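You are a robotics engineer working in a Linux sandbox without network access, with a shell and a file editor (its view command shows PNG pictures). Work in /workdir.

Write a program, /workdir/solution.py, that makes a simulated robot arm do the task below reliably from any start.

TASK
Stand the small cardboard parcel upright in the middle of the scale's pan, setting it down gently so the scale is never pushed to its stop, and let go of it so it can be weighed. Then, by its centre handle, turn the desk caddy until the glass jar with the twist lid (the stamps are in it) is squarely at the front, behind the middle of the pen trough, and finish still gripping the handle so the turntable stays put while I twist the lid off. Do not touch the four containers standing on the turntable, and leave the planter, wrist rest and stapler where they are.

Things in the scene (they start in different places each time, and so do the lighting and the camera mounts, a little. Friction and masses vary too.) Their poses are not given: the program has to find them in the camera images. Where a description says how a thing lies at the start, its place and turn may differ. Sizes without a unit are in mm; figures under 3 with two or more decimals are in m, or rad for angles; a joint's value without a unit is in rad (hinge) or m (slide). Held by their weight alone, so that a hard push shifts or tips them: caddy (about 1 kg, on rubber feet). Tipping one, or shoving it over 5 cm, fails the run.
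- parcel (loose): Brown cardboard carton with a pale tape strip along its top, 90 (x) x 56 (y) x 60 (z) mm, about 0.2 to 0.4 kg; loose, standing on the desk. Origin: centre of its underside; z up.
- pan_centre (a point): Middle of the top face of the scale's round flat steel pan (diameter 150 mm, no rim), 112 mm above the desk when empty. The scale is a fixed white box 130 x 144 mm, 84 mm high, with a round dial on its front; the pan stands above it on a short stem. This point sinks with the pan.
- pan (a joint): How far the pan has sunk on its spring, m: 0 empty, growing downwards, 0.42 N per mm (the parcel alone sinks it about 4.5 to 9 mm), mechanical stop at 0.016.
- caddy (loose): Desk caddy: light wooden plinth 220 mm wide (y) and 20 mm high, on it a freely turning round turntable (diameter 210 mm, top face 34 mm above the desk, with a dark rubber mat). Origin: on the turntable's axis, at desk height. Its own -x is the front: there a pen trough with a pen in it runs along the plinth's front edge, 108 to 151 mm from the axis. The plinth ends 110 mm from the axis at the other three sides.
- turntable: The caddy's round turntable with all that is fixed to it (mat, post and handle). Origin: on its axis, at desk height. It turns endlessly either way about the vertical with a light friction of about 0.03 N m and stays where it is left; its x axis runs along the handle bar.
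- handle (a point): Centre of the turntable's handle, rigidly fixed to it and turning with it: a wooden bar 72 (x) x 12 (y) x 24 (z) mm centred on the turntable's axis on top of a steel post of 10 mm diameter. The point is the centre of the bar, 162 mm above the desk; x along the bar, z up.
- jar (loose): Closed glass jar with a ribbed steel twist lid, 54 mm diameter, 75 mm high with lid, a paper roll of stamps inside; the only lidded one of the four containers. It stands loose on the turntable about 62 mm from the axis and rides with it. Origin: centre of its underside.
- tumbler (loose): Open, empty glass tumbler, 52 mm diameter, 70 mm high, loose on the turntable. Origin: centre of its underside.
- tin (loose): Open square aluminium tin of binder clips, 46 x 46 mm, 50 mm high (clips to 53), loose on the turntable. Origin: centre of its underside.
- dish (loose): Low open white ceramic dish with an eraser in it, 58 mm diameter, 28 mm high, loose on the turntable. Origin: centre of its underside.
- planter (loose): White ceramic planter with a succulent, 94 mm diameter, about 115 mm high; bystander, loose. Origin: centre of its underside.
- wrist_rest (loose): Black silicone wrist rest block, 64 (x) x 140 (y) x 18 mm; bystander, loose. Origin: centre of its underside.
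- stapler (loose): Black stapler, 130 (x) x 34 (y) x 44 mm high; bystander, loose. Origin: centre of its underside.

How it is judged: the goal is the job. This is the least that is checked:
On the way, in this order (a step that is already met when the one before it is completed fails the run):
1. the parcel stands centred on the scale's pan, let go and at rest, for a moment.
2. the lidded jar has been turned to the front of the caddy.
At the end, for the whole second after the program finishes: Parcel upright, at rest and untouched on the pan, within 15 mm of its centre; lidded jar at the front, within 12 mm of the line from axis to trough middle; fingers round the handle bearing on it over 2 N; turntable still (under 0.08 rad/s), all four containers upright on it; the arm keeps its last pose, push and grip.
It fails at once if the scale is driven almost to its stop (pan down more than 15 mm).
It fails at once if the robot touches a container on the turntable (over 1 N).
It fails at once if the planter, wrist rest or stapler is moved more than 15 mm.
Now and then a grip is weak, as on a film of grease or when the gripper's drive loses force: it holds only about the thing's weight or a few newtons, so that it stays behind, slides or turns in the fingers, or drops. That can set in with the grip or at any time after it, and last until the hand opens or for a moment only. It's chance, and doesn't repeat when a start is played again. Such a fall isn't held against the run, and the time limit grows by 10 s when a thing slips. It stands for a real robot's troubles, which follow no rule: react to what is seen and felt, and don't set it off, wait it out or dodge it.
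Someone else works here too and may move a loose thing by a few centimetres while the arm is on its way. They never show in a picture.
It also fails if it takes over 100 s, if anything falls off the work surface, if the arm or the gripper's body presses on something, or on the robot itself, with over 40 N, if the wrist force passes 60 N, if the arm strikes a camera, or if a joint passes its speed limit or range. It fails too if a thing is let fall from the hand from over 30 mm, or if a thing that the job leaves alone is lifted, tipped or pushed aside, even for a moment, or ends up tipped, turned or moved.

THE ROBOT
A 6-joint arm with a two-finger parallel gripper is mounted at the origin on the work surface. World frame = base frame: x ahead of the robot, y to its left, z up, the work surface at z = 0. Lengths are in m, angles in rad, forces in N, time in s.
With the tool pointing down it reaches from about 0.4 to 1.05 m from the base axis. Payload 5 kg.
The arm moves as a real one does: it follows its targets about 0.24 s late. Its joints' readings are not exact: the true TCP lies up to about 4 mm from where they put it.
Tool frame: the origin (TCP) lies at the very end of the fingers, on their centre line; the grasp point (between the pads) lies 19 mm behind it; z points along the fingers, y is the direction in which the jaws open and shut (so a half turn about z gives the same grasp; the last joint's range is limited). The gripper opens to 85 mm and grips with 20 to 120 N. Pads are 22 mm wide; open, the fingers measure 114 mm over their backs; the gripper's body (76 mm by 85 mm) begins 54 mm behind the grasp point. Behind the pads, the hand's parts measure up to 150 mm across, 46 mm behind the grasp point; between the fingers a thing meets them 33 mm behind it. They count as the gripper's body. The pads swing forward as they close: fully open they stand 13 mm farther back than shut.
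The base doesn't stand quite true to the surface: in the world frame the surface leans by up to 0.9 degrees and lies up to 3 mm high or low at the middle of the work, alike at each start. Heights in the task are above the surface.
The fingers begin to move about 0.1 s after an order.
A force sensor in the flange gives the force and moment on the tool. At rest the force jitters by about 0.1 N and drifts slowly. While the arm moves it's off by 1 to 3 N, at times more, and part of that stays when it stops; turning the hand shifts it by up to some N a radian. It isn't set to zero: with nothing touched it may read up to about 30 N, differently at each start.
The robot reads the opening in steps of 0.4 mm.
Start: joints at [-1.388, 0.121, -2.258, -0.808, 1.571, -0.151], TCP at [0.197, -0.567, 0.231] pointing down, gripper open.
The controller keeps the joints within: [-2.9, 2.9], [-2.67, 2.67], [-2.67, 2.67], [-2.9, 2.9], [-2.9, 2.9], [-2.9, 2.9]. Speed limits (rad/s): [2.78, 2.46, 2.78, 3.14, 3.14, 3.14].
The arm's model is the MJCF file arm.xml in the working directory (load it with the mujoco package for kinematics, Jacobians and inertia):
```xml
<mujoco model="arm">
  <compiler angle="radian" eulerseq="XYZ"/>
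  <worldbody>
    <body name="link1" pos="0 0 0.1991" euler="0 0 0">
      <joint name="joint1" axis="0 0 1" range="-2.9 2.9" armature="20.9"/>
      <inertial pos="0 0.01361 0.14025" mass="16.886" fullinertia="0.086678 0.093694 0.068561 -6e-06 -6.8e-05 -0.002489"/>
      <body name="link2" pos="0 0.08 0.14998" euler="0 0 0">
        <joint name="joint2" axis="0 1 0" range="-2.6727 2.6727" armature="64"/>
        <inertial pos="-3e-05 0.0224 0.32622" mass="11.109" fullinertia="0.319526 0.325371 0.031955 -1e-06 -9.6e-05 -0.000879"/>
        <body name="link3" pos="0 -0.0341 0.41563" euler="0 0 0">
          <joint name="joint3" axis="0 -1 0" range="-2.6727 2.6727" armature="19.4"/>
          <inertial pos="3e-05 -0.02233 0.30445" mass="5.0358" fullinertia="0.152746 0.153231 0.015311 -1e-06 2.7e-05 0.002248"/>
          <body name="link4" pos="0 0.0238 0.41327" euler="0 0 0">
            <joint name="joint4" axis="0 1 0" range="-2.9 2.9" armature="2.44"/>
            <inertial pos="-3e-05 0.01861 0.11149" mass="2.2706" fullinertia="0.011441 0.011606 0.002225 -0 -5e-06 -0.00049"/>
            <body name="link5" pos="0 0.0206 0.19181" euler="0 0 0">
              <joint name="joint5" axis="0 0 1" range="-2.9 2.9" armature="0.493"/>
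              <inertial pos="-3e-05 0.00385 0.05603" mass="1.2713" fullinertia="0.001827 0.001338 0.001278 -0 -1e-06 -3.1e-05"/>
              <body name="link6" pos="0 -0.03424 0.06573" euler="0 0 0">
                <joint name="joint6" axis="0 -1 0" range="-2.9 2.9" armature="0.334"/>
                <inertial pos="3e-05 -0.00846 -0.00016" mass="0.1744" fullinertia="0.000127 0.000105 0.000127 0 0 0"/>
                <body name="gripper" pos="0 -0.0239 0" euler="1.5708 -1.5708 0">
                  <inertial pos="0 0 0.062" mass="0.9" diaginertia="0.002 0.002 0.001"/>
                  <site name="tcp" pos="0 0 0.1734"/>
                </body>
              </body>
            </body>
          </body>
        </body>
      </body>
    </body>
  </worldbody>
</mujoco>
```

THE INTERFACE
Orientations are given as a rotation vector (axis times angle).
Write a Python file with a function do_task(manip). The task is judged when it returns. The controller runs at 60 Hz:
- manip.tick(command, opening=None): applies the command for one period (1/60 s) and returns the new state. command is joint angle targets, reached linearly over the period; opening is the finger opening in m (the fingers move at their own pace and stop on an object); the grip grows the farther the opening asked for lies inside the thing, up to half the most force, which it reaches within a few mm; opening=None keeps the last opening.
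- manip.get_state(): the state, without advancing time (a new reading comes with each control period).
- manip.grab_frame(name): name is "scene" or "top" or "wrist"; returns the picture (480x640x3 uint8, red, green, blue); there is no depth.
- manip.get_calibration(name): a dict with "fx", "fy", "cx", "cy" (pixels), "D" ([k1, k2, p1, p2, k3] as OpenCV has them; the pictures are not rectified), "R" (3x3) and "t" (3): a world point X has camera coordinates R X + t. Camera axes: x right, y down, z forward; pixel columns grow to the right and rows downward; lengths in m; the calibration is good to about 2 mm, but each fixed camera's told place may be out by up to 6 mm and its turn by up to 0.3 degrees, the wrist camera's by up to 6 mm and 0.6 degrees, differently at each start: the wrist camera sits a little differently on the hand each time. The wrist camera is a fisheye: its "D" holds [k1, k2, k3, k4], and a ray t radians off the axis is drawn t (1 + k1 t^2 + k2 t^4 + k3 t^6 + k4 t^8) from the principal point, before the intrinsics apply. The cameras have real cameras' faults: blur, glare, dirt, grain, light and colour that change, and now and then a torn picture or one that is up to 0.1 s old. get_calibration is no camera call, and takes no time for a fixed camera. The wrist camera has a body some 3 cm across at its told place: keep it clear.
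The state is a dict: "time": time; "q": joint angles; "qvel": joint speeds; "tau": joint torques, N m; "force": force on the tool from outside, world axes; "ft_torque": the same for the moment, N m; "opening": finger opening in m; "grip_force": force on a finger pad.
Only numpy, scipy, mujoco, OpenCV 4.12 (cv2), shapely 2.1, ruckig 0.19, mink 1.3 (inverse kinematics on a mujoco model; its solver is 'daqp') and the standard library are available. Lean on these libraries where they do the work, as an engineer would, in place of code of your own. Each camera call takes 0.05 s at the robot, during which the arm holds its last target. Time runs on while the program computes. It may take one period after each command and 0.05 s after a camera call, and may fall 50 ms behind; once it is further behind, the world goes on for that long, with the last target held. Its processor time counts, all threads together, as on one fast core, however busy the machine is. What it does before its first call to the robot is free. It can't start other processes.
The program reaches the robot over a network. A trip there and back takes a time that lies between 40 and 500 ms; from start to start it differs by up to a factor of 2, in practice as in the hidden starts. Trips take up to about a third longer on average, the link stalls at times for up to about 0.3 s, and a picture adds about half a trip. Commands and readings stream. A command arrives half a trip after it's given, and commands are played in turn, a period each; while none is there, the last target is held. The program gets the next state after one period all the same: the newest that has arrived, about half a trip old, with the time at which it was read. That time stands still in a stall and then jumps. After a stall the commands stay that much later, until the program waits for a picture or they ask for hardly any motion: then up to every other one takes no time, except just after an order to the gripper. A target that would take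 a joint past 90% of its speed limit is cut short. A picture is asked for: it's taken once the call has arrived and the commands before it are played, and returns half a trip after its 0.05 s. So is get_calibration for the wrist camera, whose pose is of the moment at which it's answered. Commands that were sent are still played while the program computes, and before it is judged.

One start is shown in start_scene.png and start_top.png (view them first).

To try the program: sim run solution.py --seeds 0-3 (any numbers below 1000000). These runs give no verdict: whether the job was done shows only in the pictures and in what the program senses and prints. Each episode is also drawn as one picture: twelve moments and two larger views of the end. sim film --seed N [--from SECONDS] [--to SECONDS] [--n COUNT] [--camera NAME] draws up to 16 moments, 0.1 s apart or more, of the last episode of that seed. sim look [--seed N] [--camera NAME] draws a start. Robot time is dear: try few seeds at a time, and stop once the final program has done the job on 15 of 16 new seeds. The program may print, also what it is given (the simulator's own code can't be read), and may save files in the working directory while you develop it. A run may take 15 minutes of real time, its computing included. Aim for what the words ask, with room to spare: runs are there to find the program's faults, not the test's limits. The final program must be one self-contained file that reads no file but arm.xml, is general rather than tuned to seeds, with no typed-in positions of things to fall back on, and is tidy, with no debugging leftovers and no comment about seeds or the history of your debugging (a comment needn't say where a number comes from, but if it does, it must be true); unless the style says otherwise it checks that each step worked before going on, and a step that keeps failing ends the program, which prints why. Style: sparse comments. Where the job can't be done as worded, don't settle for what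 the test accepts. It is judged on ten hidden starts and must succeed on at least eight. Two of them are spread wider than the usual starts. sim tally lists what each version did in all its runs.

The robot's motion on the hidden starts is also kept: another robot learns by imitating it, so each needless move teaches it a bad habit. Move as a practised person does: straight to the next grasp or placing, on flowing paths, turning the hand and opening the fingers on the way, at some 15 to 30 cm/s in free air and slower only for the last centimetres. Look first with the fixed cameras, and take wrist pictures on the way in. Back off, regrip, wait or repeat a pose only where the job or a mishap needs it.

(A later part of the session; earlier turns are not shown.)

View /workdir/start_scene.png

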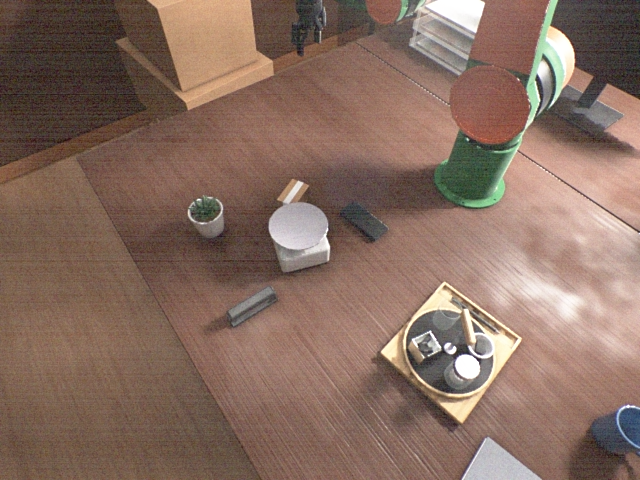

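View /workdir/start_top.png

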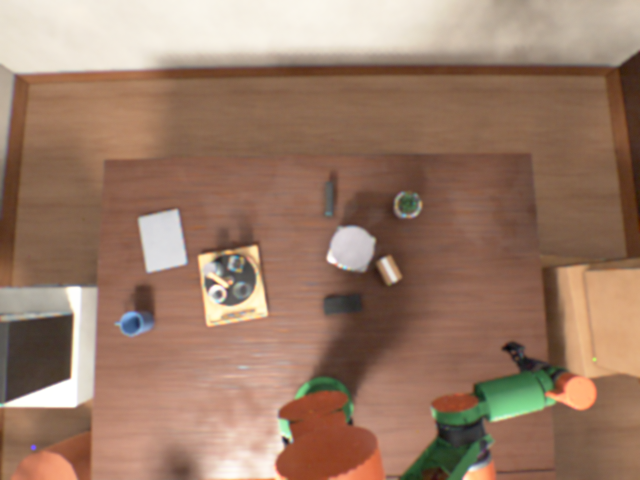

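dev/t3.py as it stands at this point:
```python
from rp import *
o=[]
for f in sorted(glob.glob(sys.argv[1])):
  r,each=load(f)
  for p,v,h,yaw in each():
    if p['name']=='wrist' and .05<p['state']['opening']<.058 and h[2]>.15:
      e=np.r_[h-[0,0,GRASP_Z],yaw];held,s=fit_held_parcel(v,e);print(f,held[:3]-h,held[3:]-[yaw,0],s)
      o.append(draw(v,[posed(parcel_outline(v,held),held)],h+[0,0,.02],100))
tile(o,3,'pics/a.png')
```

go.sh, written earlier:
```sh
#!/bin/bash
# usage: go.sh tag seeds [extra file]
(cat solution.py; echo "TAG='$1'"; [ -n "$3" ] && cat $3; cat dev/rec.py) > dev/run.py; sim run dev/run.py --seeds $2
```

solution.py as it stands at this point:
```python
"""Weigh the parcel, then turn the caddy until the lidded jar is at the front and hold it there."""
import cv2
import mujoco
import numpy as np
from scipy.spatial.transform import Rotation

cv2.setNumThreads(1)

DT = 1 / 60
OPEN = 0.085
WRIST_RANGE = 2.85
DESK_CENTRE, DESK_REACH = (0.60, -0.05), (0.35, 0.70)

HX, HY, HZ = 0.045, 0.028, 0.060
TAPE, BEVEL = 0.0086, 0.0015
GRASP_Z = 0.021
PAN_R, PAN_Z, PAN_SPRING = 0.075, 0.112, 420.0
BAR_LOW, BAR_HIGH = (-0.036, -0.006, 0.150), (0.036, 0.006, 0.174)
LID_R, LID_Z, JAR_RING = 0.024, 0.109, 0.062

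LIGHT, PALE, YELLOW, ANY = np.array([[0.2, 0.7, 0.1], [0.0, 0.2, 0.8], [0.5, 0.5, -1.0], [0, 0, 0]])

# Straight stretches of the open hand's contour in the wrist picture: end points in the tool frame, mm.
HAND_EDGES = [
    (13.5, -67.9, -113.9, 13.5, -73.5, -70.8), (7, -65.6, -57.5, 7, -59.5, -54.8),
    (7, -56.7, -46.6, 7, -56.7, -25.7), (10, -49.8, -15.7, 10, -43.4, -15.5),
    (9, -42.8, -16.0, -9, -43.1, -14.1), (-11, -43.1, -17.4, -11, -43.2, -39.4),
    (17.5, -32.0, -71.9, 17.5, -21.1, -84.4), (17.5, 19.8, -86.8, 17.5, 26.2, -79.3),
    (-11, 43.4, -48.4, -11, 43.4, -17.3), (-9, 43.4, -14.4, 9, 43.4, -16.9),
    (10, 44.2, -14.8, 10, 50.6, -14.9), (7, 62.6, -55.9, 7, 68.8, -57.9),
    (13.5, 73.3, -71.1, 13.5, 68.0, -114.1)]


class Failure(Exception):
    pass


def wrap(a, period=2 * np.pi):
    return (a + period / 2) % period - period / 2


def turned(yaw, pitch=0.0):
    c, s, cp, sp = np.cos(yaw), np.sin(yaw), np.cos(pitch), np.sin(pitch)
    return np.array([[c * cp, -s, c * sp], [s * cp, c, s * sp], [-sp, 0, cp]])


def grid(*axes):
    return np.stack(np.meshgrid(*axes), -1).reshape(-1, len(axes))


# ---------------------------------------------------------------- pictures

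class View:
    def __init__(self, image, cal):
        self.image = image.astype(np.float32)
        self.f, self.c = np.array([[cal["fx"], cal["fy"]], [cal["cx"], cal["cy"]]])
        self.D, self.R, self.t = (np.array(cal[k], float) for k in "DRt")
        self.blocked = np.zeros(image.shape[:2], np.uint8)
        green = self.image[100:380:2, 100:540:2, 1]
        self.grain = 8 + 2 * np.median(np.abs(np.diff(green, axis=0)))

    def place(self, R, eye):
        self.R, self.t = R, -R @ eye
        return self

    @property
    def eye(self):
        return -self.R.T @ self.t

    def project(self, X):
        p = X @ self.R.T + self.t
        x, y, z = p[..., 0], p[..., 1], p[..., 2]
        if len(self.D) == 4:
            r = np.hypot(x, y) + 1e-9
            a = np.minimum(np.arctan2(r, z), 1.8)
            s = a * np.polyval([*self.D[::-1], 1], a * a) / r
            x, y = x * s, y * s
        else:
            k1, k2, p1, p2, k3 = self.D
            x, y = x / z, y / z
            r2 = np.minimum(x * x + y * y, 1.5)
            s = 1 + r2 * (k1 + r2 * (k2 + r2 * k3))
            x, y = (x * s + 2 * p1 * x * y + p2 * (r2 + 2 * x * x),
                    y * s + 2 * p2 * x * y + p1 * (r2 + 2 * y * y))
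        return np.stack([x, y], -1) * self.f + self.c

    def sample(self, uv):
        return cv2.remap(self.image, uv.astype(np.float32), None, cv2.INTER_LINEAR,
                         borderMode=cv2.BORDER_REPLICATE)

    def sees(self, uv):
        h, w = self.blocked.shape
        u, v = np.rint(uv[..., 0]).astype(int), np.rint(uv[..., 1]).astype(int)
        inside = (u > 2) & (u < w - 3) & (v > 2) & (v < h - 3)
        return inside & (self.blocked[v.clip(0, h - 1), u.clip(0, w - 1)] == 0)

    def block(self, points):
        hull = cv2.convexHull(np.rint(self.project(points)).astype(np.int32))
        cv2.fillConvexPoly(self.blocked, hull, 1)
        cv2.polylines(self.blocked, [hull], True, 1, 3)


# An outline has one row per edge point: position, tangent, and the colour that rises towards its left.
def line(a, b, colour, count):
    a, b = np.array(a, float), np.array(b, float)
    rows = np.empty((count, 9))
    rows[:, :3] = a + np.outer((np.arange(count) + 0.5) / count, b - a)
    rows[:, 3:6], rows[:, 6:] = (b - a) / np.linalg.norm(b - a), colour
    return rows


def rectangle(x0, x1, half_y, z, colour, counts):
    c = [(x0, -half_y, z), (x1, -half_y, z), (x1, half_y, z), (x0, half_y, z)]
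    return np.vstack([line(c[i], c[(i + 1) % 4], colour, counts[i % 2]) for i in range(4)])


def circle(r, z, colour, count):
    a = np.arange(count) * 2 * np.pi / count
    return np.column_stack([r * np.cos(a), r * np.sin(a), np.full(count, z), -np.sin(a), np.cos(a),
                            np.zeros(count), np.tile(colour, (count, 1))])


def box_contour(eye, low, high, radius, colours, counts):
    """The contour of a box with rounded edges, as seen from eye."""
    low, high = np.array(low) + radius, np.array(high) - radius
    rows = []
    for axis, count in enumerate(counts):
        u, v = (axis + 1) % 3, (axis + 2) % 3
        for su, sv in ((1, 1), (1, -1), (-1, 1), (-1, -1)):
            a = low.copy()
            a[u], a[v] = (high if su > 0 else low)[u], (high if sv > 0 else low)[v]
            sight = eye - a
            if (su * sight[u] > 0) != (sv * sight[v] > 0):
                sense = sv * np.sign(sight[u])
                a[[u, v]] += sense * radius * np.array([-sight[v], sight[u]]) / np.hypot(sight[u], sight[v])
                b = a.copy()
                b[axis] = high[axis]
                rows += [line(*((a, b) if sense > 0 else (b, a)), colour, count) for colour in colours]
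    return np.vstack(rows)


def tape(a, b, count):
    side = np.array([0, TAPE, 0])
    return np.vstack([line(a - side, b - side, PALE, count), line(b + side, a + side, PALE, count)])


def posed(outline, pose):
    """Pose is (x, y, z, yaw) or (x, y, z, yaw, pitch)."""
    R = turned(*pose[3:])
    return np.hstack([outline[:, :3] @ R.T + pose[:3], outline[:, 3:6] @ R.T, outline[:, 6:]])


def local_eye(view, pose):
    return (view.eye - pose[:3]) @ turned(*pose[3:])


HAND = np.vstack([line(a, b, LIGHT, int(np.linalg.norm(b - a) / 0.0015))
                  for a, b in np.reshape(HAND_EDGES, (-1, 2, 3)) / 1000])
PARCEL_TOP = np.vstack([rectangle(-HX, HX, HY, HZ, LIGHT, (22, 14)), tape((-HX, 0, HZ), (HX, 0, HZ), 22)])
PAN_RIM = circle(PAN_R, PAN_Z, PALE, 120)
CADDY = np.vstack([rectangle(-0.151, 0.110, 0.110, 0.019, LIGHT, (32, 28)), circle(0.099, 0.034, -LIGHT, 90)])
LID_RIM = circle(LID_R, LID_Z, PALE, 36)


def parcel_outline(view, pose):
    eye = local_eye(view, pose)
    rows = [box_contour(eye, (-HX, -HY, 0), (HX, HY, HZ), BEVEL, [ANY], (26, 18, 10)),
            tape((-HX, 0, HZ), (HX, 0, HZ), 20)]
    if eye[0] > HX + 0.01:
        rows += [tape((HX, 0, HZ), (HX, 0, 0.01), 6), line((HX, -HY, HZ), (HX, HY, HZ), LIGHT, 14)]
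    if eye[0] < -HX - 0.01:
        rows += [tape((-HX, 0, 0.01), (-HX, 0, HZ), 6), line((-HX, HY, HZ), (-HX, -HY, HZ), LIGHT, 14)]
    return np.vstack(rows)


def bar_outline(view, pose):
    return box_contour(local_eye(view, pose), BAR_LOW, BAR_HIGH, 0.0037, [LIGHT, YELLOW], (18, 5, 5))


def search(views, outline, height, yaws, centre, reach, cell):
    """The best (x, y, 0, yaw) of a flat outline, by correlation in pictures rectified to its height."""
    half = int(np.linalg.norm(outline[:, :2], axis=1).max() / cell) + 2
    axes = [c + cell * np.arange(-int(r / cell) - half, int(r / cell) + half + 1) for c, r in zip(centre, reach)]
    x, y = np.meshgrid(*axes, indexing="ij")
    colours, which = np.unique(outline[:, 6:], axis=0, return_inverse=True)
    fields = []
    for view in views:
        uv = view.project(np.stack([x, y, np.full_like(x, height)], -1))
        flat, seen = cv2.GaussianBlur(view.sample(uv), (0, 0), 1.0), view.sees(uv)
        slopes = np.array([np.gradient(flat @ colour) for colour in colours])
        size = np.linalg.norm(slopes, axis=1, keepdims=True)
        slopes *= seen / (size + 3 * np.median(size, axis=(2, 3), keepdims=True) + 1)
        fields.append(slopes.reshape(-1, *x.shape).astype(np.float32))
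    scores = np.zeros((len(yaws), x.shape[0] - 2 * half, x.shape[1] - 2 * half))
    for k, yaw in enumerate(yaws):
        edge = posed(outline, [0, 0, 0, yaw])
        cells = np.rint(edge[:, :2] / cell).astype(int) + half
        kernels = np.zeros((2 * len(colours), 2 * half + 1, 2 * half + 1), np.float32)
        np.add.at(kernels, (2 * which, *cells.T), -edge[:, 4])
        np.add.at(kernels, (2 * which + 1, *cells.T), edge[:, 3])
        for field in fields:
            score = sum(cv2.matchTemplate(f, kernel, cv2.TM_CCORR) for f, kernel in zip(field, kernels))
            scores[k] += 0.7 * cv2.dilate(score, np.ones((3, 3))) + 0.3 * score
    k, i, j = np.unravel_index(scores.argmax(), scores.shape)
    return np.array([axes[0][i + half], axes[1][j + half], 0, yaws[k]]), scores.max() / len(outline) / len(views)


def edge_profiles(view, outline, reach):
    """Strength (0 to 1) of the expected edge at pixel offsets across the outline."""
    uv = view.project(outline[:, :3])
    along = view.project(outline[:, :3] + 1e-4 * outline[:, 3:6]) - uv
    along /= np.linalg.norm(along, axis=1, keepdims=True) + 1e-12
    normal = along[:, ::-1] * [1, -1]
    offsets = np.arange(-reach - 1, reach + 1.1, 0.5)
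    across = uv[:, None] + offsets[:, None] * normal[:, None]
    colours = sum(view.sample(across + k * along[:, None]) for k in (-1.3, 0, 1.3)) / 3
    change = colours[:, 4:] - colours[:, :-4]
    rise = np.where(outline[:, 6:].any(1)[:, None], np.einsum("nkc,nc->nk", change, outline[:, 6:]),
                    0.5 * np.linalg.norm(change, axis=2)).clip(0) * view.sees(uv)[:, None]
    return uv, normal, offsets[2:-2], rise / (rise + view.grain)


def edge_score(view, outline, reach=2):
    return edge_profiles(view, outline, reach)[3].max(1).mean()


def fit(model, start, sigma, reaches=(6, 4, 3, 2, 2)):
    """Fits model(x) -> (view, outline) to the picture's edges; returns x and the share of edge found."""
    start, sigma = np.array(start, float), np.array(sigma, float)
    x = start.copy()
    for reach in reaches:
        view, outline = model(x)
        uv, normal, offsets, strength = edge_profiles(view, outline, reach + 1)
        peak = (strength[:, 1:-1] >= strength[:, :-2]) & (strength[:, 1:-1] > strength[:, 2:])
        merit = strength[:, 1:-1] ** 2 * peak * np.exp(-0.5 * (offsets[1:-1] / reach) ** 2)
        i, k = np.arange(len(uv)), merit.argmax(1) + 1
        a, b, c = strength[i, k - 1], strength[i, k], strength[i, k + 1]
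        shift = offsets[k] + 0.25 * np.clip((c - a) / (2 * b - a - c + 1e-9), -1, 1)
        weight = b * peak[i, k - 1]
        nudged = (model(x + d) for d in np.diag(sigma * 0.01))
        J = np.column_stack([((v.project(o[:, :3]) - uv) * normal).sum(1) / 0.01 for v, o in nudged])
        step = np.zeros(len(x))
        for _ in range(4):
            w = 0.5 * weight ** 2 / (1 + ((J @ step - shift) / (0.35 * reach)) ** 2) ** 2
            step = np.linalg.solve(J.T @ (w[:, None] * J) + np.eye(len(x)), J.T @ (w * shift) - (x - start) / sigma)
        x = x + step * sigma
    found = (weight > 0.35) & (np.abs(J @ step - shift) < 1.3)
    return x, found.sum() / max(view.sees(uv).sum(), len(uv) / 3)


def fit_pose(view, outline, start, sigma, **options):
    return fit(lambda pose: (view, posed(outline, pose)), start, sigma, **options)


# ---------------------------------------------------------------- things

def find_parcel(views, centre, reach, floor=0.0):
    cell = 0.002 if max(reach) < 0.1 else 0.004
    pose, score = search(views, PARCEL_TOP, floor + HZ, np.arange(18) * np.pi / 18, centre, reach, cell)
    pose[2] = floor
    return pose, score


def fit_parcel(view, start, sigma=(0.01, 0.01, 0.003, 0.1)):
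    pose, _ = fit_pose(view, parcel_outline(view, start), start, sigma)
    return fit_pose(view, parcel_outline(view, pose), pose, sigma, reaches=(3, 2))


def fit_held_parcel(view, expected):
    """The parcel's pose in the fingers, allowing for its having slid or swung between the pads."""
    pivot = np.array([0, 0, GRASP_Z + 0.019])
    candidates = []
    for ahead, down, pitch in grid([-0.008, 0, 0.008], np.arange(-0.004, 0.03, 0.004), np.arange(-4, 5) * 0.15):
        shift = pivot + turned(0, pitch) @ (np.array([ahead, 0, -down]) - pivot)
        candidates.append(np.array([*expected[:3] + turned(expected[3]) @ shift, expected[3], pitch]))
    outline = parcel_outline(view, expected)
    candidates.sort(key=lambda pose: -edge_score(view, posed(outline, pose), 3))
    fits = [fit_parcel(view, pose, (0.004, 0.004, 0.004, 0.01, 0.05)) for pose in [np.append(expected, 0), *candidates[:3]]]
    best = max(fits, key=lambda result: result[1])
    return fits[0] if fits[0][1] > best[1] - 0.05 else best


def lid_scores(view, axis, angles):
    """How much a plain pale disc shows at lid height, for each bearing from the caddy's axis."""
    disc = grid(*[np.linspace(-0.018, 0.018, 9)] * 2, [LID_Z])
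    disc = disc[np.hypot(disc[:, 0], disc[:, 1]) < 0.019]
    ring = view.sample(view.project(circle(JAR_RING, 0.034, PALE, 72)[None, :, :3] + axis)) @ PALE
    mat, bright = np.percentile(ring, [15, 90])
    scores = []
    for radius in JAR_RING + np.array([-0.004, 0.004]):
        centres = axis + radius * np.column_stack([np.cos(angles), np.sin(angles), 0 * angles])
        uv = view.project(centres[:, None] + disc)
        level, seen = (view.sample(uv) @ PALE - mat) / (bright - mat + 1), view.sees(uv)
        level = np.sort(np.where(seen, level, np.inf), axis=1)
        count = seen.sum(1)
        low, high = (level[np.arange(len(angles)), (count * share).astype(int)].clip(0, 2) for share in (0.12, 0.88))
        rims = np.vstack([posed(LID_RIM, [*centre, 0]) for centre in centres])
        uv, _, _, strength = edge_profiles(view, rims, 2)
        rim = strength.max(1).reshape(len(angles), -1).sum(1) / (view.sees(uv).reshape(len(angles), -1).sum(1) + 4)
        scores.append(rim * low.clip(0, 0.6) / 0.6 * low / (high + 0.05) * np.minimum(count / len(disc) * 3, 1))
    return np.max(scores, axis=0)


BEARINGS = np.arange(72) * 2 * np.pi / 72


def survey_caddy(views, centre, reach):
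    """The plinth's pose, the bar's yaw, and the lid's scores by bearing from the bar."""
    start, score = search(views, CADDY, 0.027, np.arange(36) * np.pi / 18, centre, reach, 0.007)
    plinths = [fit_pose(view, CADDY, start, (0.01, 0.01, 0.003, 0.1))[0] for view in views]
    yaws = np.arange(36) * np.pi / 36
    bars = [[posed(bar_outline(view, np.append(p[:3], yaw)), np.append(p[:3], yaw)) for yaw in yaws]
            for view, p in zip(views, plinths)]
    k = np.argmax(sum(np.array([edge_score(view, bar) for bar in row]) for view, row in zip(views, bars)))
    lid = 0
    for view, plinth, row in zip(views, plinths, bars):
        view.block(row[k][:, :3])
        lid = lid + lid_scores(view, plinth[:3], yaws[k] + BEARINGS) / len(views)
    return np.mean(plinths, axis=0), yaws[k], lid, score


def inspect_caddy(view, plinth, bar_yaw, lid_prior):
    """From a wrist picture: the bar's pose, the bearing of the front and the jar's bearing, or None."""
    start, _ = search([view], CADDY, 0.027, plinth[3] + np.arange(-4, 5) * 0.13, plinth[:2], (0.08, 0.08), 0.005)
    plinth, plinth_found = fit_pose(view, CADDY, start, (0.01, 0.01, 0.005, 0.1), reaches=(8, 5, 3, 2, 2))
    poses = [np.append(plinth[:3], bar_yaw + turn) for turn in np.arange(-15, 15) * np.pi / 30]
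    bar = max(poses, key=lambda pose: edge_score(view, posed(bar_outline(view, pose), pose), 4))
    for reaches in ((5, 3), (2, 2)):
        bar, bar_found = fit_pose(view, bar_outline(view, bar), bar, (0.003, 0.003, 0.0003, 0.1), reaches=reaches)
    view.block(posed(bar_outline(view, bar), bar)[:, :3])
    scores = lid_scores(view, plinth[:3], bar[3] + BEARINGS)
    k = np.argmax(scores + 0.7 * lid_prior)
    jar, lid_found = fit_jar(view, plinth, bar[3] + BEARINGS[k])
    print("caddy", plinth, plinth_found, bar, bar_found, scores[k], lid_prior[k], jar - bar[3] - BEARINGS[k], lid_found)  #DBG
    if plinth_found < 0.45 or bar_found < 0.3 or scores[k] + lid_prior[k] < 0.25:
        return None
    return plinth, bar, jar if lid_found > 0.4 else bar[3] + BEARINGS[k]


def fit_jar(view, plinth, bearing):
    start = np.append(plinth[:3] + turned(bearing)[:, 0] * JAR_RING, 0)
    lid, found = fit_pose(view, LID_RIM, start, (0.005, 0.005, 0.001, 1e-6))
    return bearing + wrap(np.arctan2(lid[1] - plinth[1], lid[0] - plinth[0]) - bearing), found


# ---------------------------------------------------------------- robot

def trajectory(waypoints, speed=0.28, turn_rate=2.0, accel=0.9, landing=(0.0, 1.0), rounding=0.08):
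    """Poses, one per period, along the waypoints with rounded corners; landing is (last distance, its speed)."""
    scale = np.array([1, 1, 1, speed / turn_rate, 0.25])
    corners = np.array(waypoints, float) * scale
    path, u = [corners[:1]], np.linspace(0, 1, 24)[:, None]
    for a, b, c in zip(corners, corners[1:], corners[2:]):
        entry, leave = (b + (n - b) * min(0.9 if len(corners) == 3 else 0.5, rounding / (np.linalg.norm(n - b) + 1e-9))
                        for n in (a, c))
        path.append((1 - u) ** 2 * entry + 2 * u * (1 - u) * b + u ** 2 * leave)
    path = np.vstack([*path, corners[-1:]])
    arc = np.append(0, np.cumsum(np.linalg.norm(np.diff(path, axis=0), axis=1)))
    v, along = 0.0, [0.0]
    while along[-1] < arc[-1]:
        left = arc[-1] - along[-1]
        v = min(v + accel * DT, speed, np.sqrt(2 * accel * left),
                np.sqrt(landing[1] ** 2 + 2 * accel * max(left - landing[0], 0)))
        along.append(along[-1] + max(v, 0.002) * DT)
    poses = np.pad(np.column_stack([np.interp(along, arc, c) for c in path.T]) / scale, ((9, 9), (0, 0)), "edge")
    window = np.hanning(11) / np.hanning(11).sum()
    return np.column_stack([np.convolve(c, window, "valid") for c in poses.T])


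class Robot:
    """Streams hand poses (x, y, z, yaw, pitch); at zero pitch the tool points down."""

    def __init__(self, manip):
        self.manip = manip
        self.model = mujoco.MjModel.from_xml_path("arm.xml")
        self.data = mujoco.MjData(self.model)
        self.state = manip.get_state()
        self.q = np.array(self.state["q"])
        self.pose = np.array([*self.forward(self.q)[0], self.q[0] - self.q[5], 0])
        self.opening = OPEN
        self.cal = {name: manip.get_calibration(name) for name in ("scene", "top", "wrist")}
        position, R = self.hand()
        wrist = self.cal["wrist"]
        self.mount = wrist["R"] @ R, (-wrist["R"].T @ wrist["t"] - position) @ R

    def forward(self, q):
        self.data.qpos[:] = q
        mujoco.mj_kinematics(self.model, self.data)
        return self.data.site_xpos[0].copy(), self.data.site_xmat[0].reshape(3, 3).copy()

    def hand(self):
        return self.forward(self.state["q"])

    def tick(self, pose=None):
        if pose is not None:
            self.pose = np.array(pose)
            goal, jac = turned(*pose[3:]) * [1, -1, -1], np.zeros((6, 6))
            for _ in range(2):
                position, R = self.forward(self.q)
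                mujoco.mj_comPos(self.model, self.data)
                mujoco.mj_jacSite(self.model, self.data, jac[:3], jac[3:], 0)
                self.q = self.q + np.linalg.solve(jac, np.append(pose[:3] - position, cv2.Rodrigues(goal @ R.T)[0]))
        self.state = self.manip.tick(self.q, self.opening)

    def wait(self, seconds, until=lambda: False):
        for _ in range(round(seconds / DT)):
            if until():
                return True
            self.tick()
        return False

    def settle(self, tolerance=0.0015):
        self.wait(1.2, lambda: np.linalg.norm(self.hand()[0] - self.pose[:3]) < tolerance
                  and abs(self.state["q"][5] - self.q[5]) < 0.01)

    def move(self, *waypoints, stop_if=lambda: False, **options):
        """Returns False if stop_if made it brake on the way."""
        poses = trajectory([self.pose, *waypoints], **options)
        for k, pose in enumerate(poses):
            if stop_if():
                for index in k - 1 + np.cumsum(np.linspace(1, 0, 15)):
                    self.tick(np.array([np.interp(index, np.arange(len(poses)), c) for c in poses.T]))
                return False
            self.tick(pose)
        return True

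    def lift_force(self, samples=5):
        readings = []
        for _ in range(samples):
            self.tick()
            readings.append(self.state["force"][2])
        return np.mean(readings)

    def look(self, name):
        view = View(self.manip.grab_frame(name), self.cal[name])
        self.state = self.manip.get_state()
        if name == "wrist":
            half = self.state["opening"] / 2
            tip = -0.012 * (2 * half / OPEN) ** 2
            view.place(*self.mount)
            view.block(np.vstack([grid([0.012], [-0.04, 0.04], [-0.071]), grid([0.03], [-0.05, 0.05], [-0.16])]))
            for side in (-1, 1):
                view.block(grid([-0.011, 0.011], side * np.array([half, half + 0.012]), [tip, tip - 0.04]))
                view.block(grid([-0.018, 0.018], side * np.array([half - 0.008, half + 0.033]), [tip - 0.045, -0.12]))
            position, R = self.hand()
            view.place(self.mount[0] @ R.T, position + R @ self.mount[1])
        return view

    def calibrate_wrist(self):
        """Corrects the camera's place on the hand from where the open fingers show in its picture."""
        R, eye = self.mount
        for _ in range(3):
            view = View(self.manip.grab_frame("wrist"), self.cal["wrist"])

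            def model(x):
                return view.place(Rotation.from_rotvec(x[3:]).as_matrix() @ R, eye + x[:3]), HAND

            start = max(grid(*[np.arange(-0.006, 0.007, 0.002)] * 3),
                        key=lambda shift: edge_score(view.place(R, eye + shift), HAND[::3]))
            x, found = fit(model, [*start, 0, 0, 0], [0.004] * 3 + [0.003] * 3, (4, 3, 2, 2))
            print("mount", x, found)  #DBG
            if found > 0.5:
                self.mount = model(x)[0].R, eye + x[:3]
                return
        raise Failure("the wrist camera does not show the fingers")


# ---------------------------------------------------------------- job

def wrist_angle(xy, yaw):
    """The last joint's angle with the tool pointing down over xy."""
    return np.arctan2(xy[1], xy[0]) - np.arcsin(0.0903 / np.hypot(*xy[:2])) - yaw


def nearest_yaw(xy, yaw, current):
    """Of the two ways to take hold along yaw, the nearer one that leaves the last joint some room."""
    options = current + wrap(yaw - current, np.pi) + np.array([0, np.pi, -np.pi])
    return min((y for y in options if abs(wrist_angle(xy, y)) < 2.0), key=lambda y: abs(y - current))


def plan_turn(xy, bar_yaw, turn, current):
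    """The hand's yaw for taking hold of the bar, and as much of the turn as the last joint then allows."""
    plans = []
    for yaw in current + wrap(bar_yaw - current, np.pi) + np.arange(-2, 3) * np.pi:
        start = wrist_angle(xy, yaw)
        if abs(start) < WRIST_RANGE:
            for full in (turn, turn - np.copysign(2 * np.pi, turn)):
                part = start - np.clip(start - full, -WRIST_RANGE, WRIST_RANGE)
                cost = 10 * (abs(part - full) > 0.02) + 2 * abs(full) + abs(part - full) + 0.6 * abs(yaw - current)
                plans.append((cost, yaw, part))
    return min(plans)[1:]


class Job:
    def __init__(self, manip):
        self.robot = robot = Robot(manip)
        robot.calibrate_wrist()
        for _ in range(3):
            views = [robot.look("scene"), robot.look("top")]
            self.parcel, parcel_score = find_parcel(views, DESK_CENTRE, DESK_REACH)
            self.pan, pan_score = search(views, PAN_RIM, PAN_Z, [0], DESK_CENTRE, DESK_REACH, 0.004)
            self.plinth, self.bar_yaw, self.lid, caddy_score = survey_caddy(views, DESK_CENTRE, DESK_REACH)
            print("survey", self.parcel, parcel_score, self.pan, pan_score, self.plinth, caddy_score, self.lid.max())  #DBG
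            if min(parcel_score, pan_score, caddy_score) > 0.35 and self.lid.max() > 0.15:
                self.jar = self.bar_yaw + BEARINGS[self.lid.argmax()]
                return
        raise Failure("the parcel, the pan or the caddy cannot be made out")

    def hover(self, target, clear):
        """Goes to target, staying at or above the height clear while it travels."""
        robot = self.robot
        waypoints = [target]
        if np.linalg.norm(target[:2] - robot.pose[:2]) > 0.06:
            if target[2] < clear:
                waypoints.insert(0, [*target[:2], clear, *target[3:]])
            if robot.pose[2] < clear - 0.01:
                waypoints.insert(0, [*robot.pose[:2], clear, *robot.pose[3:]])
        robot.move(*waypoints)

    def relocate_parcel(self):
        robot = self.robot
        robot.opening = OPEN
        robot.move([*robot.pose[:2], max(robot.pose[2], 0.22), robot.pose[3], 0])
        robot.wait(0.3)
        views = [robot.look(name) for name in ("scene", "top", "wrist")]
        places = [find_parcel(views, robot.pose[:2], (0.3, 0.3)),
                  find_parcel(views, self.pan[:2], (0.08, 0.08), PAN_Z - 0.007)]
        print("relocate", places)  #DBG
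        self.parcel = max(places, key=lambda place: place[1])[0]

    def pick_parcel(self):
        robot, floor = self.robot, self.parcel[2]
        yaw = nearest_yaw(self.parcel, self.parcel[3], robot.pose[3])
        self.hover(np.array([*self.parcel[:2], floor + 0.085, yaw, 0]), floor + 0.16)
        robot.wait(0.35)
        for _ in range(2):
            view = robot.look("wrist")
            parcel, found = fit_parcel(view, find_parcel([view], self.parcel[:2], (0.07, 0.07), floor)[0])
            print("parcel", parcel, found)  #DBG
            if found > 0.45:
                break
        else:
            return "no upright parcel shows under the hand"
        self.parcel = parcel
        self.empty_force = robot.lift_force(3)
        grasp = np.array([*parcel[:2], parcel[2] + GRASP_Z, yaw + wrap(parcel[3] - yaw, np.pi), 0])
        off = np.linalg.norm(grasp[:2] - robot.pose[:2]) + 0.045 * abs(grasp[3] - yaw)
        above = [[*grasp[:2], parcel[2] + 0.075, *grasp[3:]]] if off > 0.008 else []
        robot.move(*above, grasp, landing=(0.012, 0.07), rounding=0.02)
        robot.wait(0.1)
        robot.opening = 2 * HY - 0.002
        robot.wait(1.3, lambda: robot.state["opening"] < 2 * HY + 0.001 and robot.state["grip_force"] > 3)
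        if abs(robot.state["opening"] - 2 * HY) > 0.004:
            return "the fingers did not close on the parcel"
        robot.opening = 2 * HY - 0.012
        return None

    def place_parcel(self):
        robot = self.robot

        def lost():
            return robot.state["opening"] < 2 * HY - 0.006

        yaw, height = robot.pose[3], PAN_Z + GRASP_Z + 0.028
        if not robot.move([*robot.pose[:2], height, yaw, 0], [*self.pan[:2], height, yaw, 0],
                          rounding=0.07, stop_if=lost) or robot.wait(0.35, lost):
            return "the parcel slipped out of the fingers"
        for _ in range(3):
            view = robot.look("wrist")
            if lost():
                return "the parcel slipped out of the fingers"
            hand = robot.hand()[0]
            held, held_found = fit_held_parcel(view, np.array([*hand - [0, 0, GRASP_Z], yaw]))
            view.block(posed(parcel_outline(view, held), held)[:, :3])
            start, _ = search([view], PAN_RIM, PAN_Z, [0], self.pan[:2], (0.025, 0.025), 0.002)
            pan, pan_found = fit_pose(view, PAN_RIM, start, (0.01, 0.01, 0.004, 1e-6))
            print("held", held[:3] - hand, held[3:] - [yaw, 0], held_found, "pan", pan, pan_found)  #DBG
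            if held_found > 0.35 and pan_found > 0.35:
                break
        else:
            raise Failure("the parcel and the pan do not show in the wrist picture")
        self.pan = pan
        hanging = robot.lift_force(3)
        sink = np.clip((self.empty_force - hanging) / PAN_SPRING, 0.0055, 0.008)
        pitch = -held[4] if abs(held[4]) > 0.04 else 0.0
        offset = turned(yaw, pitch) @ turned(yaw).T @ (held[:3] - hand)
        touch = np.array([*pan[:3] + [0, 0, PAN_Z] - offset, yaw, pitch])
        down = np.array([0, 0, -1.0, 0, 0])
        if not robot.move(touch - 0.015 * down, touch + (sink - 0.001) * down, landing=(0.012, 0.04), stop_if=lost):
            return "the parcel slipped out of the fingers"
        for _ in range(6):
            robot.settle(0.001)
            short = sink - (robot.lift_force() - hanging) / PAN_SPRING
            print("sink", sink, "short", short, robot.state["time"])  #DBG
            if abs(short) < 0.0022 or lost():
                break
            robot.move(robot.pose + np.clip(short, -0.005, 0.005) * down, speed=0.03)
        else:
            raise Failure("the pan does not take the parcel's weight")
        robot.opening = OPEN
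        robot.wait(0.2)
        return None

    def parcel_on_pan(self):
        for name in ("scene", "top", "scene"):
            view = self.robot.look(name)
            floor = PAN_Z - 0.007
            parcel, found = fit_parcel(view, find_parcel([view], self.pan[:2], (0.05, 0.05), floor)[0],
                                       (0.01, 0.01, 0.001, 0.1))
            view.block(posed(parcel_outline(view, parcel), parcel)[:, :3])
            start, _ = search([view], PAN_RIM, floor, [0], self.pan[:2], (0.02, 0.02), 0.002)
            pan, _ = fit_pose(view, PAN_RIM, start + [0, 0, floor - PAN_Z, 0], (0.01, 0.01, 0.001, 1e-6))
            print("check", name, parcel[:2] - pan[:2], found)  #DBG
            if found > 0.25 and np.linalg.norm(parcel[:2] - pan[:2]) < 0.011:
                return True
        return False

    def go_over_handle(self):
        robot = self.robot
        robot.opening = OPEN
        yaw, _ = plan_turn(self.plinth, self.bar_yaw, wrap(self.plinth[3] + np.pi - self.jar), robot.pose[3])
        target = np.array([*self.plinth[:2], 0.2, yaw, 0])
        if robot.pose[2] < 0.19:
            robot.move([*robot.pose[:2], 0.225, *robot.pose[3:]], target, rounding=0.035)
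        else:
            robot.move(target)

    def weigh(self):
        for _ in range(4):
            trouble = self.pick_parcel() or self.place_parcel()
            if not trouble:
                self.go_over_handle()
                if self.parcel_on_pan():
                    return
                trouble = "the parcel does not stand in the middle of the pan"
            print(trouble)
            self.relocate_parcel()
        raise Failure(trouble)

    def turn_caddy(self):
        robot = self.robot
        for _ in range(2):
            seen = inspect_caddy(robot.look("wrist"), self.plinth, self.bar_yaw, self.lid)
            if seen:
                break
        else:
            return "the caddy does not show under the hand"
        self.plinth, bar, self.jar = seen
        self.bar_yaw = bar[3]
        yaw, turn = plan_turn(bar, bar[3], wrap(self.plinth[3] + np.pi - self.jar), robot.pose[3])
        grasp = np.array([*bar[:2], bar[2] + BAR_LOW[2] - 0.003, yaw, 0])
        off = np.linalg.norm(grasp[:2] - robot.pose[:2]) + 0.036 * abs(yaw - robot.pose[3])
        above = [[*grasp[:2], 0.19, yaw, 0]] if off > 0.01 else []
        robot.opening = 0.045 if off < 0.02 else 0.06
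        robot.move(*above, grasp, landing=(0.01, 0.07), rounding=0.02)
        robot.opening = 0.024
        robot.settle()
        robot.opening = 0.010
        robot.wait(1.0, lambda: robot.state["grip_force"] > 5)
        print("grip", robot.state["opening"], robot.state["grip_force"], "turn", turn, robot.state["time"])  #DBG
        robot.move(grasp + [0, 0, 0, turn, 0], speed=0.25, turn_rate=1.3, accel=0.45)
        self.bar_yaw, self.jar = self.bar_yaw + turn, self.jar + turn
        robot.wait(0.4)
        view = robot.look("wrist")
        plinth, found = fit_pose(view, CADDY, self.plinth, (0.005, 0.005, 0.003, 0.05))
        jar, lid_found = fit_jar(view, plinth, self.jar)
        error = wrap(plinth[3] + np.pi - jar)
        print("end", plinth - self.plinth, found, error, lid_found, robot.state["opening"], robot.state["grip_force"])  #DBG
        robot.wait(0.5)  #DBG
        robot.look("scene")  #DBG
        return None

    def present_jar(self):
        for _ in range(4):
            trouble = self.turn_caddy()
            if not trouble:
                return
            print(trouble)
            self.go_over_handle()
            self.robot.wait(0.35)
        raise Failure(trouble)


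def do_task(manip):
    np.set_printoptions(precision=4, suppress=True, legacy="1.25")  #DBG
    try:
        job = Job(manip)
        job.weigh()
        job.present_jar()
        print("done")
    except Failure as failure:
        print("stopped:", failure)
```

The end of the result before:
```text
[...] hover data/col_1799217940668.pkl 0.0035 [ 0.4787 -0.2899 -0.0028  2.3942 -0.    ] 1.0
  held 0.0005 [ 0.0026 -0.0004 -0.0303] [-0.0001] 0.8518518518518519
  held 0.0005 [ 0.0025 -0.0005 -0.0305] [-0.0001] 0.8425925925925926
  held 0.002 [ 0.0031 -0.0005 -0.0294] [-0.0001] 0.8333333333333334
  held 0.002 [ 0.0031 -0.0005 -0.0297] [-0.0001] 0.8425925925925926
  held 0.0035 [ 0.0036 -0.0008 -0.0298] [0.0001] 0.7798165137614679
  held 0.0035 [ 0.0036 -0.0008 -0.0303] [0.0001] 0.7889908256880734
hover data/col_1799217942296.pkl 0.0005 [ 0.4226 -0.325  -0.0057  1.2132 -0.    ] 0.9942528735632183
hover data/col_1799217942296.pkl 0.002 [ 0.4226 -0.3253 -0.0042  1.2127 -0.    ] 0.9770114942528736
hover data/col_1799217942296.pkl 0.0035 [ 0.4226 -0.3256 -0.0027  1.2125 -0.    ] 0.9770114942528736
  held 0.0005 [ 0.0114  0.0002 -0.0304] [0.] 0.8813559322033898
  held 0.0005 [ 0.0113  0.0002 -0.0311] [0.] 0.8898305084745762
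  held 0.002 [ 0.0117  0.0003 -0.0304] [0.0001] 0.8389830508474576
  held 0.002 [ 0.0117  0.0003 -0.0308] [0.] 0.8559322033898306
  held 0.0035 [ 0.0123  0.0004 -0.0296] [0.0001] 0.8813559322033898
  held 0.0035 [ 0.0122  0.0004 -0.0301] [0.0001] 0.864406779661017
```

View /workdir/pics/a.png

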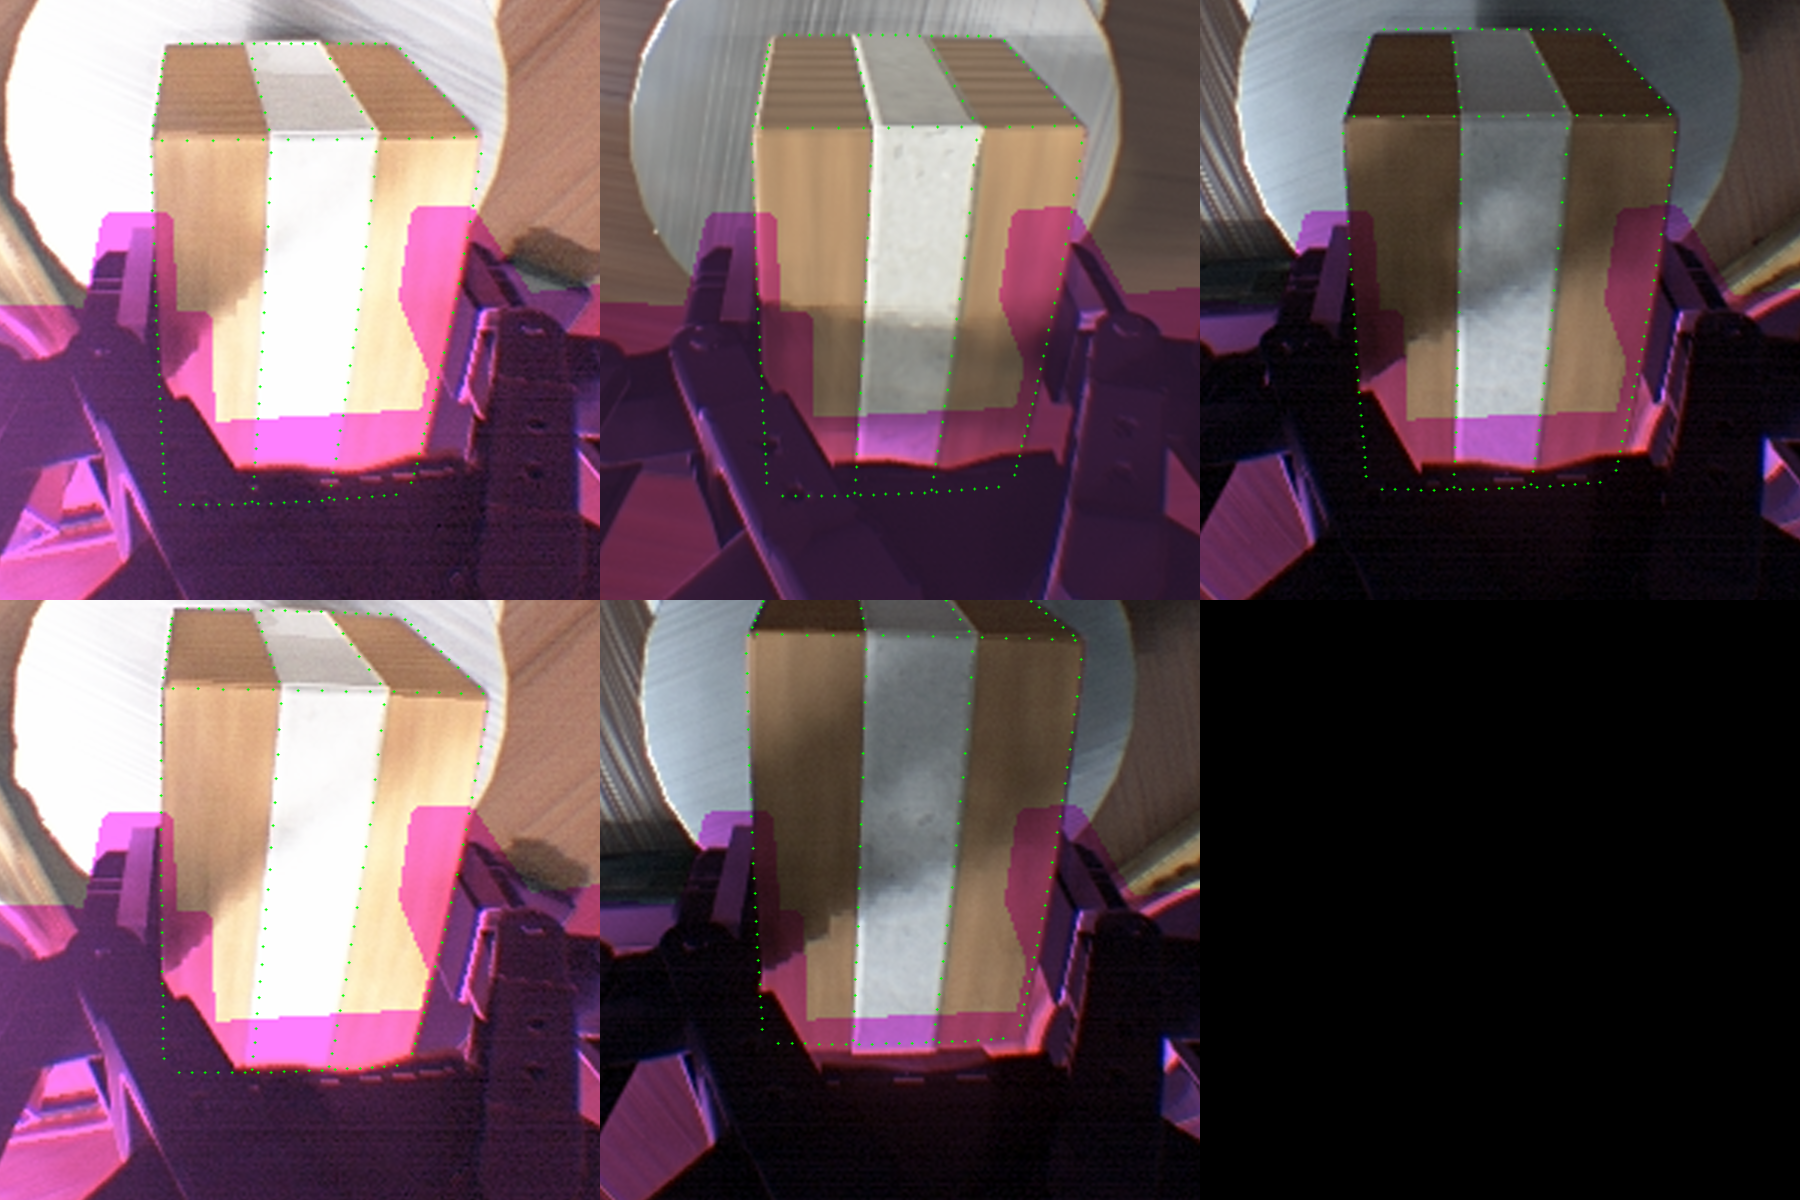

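```bash
cd /workdir; python - <<'E'
s=open('solution.py').read()
def rep(a,b):
    global s
    assert a in s,a
    s=s.replace(a,b)
rep("0.0086, 0.0015","0.0086, 0.001")
rep("GRASP_Z = 0.021","GRASP_Z = 0.020")
# held fit
a=s.index("def fit_held_parcel");b=s.index("def lid_scores")
s=s[:a]+'''def fit_held_parcel(view, expected):
    """The parcel's pose in the fingers, allowing for its having slid or swung between the pads."""
    sigma, pivot = (0.008, 0.008, 0.008, 0.01, 0.05), np.array([0, 0, GRASP_Z + 0.019])
    best = fit_parcel(view, expected, sigma)
    if best[1] > 0.85:
        return best
    starts = []
    for ahead, down, pitch in grid([-0.008, 0, 0.008], np.arange(0, 0.035, 0.005), np.arange(-6, 7) * 0.12):
        shift = pivot + turned(0, pitch) @ (np.array([ahead, 0, -down]) - pivot)
        starts.append(np.array([*expected[:3] + turned(expected[3]) @ shift, expected[3], pitch]))
    starts.sort(key=lambda pose: -edge_score(view, posed(parcel_outline(view, pose), pose), 3))
    other = max((fit_parcel(view, pose, sigma) for pose in starts[:5]), key=lambda result: result[1])
    return other if other[1] > best[1] + 0.08 else best


'''+s[b:]
rep("np.array([*hand - [0, 0, GRASP_Z], yaw]))","np.array([*hand - [0, 0, GRASP_Z + 0.004], yaw, 0]))")
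rep("            if found > 0.45:\n                break","            if found > 0.7:\n                break")
rep("held_found > 0.35 and pan_found > 0.35","held_found > 0.55 and pan_found > 0.4")
# gentle grip
rep("""        robot.opening = 2 * HY - 0.002
        robot.wait(1.3, lambda: robot.state["opening"] < 2 * HY + 0.001 and robot.state["grip_force"] > 3)
        if abs(robot.state["opening"] - 2 * HY) > 0.004:
            return "the fingers did not close on the parcel"
        robot.opening = 2 * HY - 0.012
        return None
""","""        return None if robot.pinch(2 * HY) else "the fingers did not close on the parcel"
""")
rep("""    def lift_force(""",'''    def pinch(self, width):
        """Closes lightly: the pads swing forward under load, so a firm grip presses a standing thing down."""
        self.opening = width - 0.0006
        if not self.wait(1.3, lambda: self.state["opening"] < width + 0.0008 or self.state["grip_force"] > 3):
            return False
        for _ in range(4):
            if self.wait(0.1 if self.opening > width - 0.001 else 0.4, lambda: self.state["grip_force"] > 3):
                return abs(self.state["opening"] - width) < 0.004
            self.opening -= 0.0005
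        return False

    def lift_force(''')
rep("stop_if=lambda: False, **options):\n        \"\"\"Returns False if stop_if made it brake on the way.\"\"\"","stop_if=lambda: False, fingers=None, **options):\n        \"\"\"Returns False if stop_if made it brake on the way; fingers is (seconds after the start, opening).\"\"\"")
rep("""            self.tick(pose)
        return True
""","""            if fingers and k * DT >= fingers[0]:
                self.opening = fingers[1]
            self.tick(pose)
        return True
""")
rep("rounding=0.07, stop_if=lost)","rounding=0.07, stop_if=lost, fingers=(0.25, 2 * HY - 0.012))")
rep("PAN_Z + GRASP_Z + 0.028","PAN_Z + GRASP_Z + 0.03")
# pan check
rep("""                self.jar = self.bar_yaw + BEARINGS[self.lid.argmax()]
""","""                self.jar = self.bar_yaw + BEARINGS[self.lid.argmax()]
                self.pan_seen = {name: fit_pan(view, self.pan) for name, view in zip(("scene", "top"), views)}
                print("pans", self.pan_seen)  #DBG
""")
a=s.index("            view = self.robot.look(name)\n            floor");b=s.index("    def go_over_handle")
s=s[:a]+'''            view, pan = self.robot.look(name), self.pan_seen[name][0]
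            start, _ = find_parcel([view], pan[:2], (0.05, 0.05), pan[2] + PAN_Z - 0.007)
            parcel, found = fit_parcel(view, start, (0.01, 0.01, 0.001, 0.1))
            print("check", name, parcel[:2] - pan[:2], found)  #DBG
            if found > 0.5 and np.linalg.norm(parcel[:2] - pan[:2]) < 0.011:
                return True
        return False

'''+s[b:]
rep("""            start, _ = search([view], PAN_RIM, PAN_Z, [0], self.pan[:2], (0.025, 0.025), 0.002)
            pan, pan_found = fit_pose(view, PAN_RIM, start, (0.01, 0.01, 0.004, 1e-6))
""","""            pan, pan_found = fit_pan(view, self.pan, 0.005)
""")
rep("def lid_scores",'''def fit_pan(view, near, height_sigma=0.0005):
    start, _ = search([view], PAN_RIM, PAN_Z, [0], near[:2], (0.022, 0.022), 0.002)
    return fit_pose(view, PAN_RIM, start, (0.01, 0.01, height_sigma, 1e-6), reaches=(4, 3, 2, 2))


def lid_scores''')
# handle
a=s.index("        robot.opening = 0.045 if off");b=s.index("    def present_jar")
s=s[:a]+'''        robot.move(*above, grasp, landing=(0.01, 0.07), rounding=0.02, fingers=(off / 0.2, 0.03))
        robot.settle(0.005)
        if not robot.pinch(BAR_WIDTH):
            return "the fingers did not close on the handle"
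        print("grip", robot.state["opening"], robot.state["grip_force"], "turn", turn, robot.state["time"])  #DBG
        for _ in range(3):
            robot.move(robot.pose + [0, 0, 0, turn, 0], speed=0.25, turn_rate=1.3, accel=0.45)
            self.bar_yaw, self.jar = self.bar_yaw + turn, self.jar + turn
            robot.opening = BAR_WIDTH - 0.003
            robot.wait(0.4)
            view = robot.look("wrist")
            plinth, found = fit_pose(view, CADDY, self.plinth, (0.005, 0.005, 0.003, 0.05))
            print("shift", plinth - self.plinth, found)  #DBG
            if found > 0.45:
                self.plinth = plinth
                jar, found = fit_jar(view, plinth, self.jar)
                print("jar", jar - self.jar, found)  #DBG
                self.jar = jar if found > 0.7 else self.jar
            turn = wrap(self.plinth[3] + np.pi - self.jar)
            robot.wait(0.2)
            print("end", turn, robot.state["opening"], robot.state["grip_force"])  #DBG
            if robot.state["grip_force"] < 20 or abs(robot.state["opening"] - BAR_WIDTH) > 0.002:
                return "the grip on the handle is weak"
            if abs(turn) < 0.07:
                return None
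            if abs(robot.q[5] - turn) > WRIST_RANGE:
                break
        return "the jar is not at the front yet"

'''+s[b:]
rep("LID_R, LID_Z","BAR_WIDTH = 0.012\nLID_R, LID_Z")
rep("lid_found > 0.4 else","lid_found > 0.6 else")
open('solution.py','w').write(s)
E
dev/go.sh b 3-8
```

```text
seed 3: stopped at 0.00 s: the program stopped with an error, or used up its computing time (0.0 s)
  peaks (forces smoothed over 0.04 s; joint_speed as a share of its limit): {'wrist_N': 0.0, 'joint_speed': 0.0}
  printed:
    Traceback (most recent call last):
      File "/workdir/dev/run.py", line 163
        LID_RIM = circle(BAR_WIDTH = 0.012
                                     ^^^^^
    SyntaxError: invalid syntax. Perhaps you forgot a comma?
seed 4: stopped at 0.00 s: the program stopped with an error, or used up its computing time (0.0 s)
  peaks (forces smoothed over 0.04 s; joint_speed as a share of its limit): {'wrist_N': 0.0, 'joint_speed': 0.0}
  printed:
    Traceback (most recent call last):
      File "/workdir/dev/run.py", line 163
        LID_RIM = circle(BAR_WIDTH = 0.012
                                     ^^^^^
    SyntaxError: invalid syntax. Perhaps you forgot a comma?
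seed 5: stopped at 0.00 s: the program stopped with an error, or used up its computing time (0.0 s)
  peaks (forces smoothed over 0.04 s; joint_speed as a share of its limit): {'wrist_N': 0.0, 'joint_speed': 0.0}
  printed:
    Traceback (most recent call last):
      File "/workdir/dev/run.py", line 163
        LID_RIM = circle(BAR_WIDTH = 0.012
                                     ^^^^^
    SyntaxError: invalid syntax. Perhaps you forgot a comma?
seed 6: stopped at 0.00 s: the program stopped with an error, or used up its computing time (0.0 s)
  peaks (forces smoothed over 0.04 s; joint_speed as a share of its limit): {'wrist_N': 0.0, 'joint_speed': 0.0}
  printed:
    Traceback (most recent call last):
      File "/workdir/dev/run.py", line 163
        LID_RIM = circle(BAR_WIDTH = 0.012
                                     ^^^^^
    SyntaxError: invalid syntax. Perhaps you forgot a comma?
seed 7: stopped at 0.00 s: the program stopped with an error, or used up its computing time (0.0 s)
  peaks (forces smoothed over 0.04 s; joint_speed as a share of its limit): {'wrist_N': 0.0, 'joint_speed': 0.0}
  printed:
    Traceback (most recent call last):
      File "/workdir/dev/run.py", line 163
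        LID_RIM = circle(BAR_WIDTH = 0.012
                                     ^^^^^
    SyntaxError: invalid syntax. Perhaps you forgot a comma?
seed 8: stopped at 0.00 s: the program stopped with an error, or used up its computing time (0.0 s)
  peaks (forces smoothed over 0.04 s; joint_speed as a share of its limit): {'wrist_N': 0.0, 'joint_speed': 0.0}
  printed:
    Traceback (most recent call last):
      File "/workdir/dev/run.py", line 163
        LID_RIM = circle(BAR_WIDTH = 0.012
                                     ^^^^^
    SyntaxError: invalid syntax. Perhaps you forgot a comma?
6 run
```

```bash
cd /workdir; python - <<'E'
s=open('solution.py').read()
s=s.replace("circle(BAR_WIDTH = 0.012\n","circle(")
open('solution.py','w').write(s)
E
sed -i 's/; sim run/; python -m py_compile dev\/run.py \&\& sim run/' dev/go.sh; python dev/t3.py 'data/a_*' && dev/go.sh b 3-8
```

```text
Traceback (most recent call last):
  File "/workdir/dev/t3.py", line 7, in <module>
    e=np.r_[h-[0,0,GRASP_Z],yaw];held,s=fit_held_parcel(v,e);print(f,held[:3]-h,held[3:]-[yaw,0],s)
                                        ~~~~~~~~~~~~~~~^^^^^
  File "/workdir/solution.py", line 273, in fit_held_parcel
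    best = fit_parcel(view, expected, sigma)
  File "/workdir/solution.py", line 266, in fit_parcel
    pose, _ = fit_pose(view, parcel_outline(view, start), start, sigma)
              ~~~~~~~~^^^^^^^^^^^^^^^^^^^^^^^^^^^^^^^^^^^^^^^^^^^^^^^^^
  File "/workdir/solution.py", line 253, in fit_pose
    return fit(lambda pose: (view, posed(outline, pose)), start, sigma, **options)
  File "/workdir/solution.py", line 242, in fit
    J = np.column_stack([((v.project(o[:, :3]) - uv) * normal).sum(1) / 0.01 for v, o in nudged])
                                                                                         ^^^^^^
  File "/workdir/solution.py", line 241, in <genexpr>
    nudged = (model(x + d) for d in np.diag(sigma * 0.01))
                    ~~^~~
ValueError: operands could not be broadcast together with shapes (4,) (5,)
```

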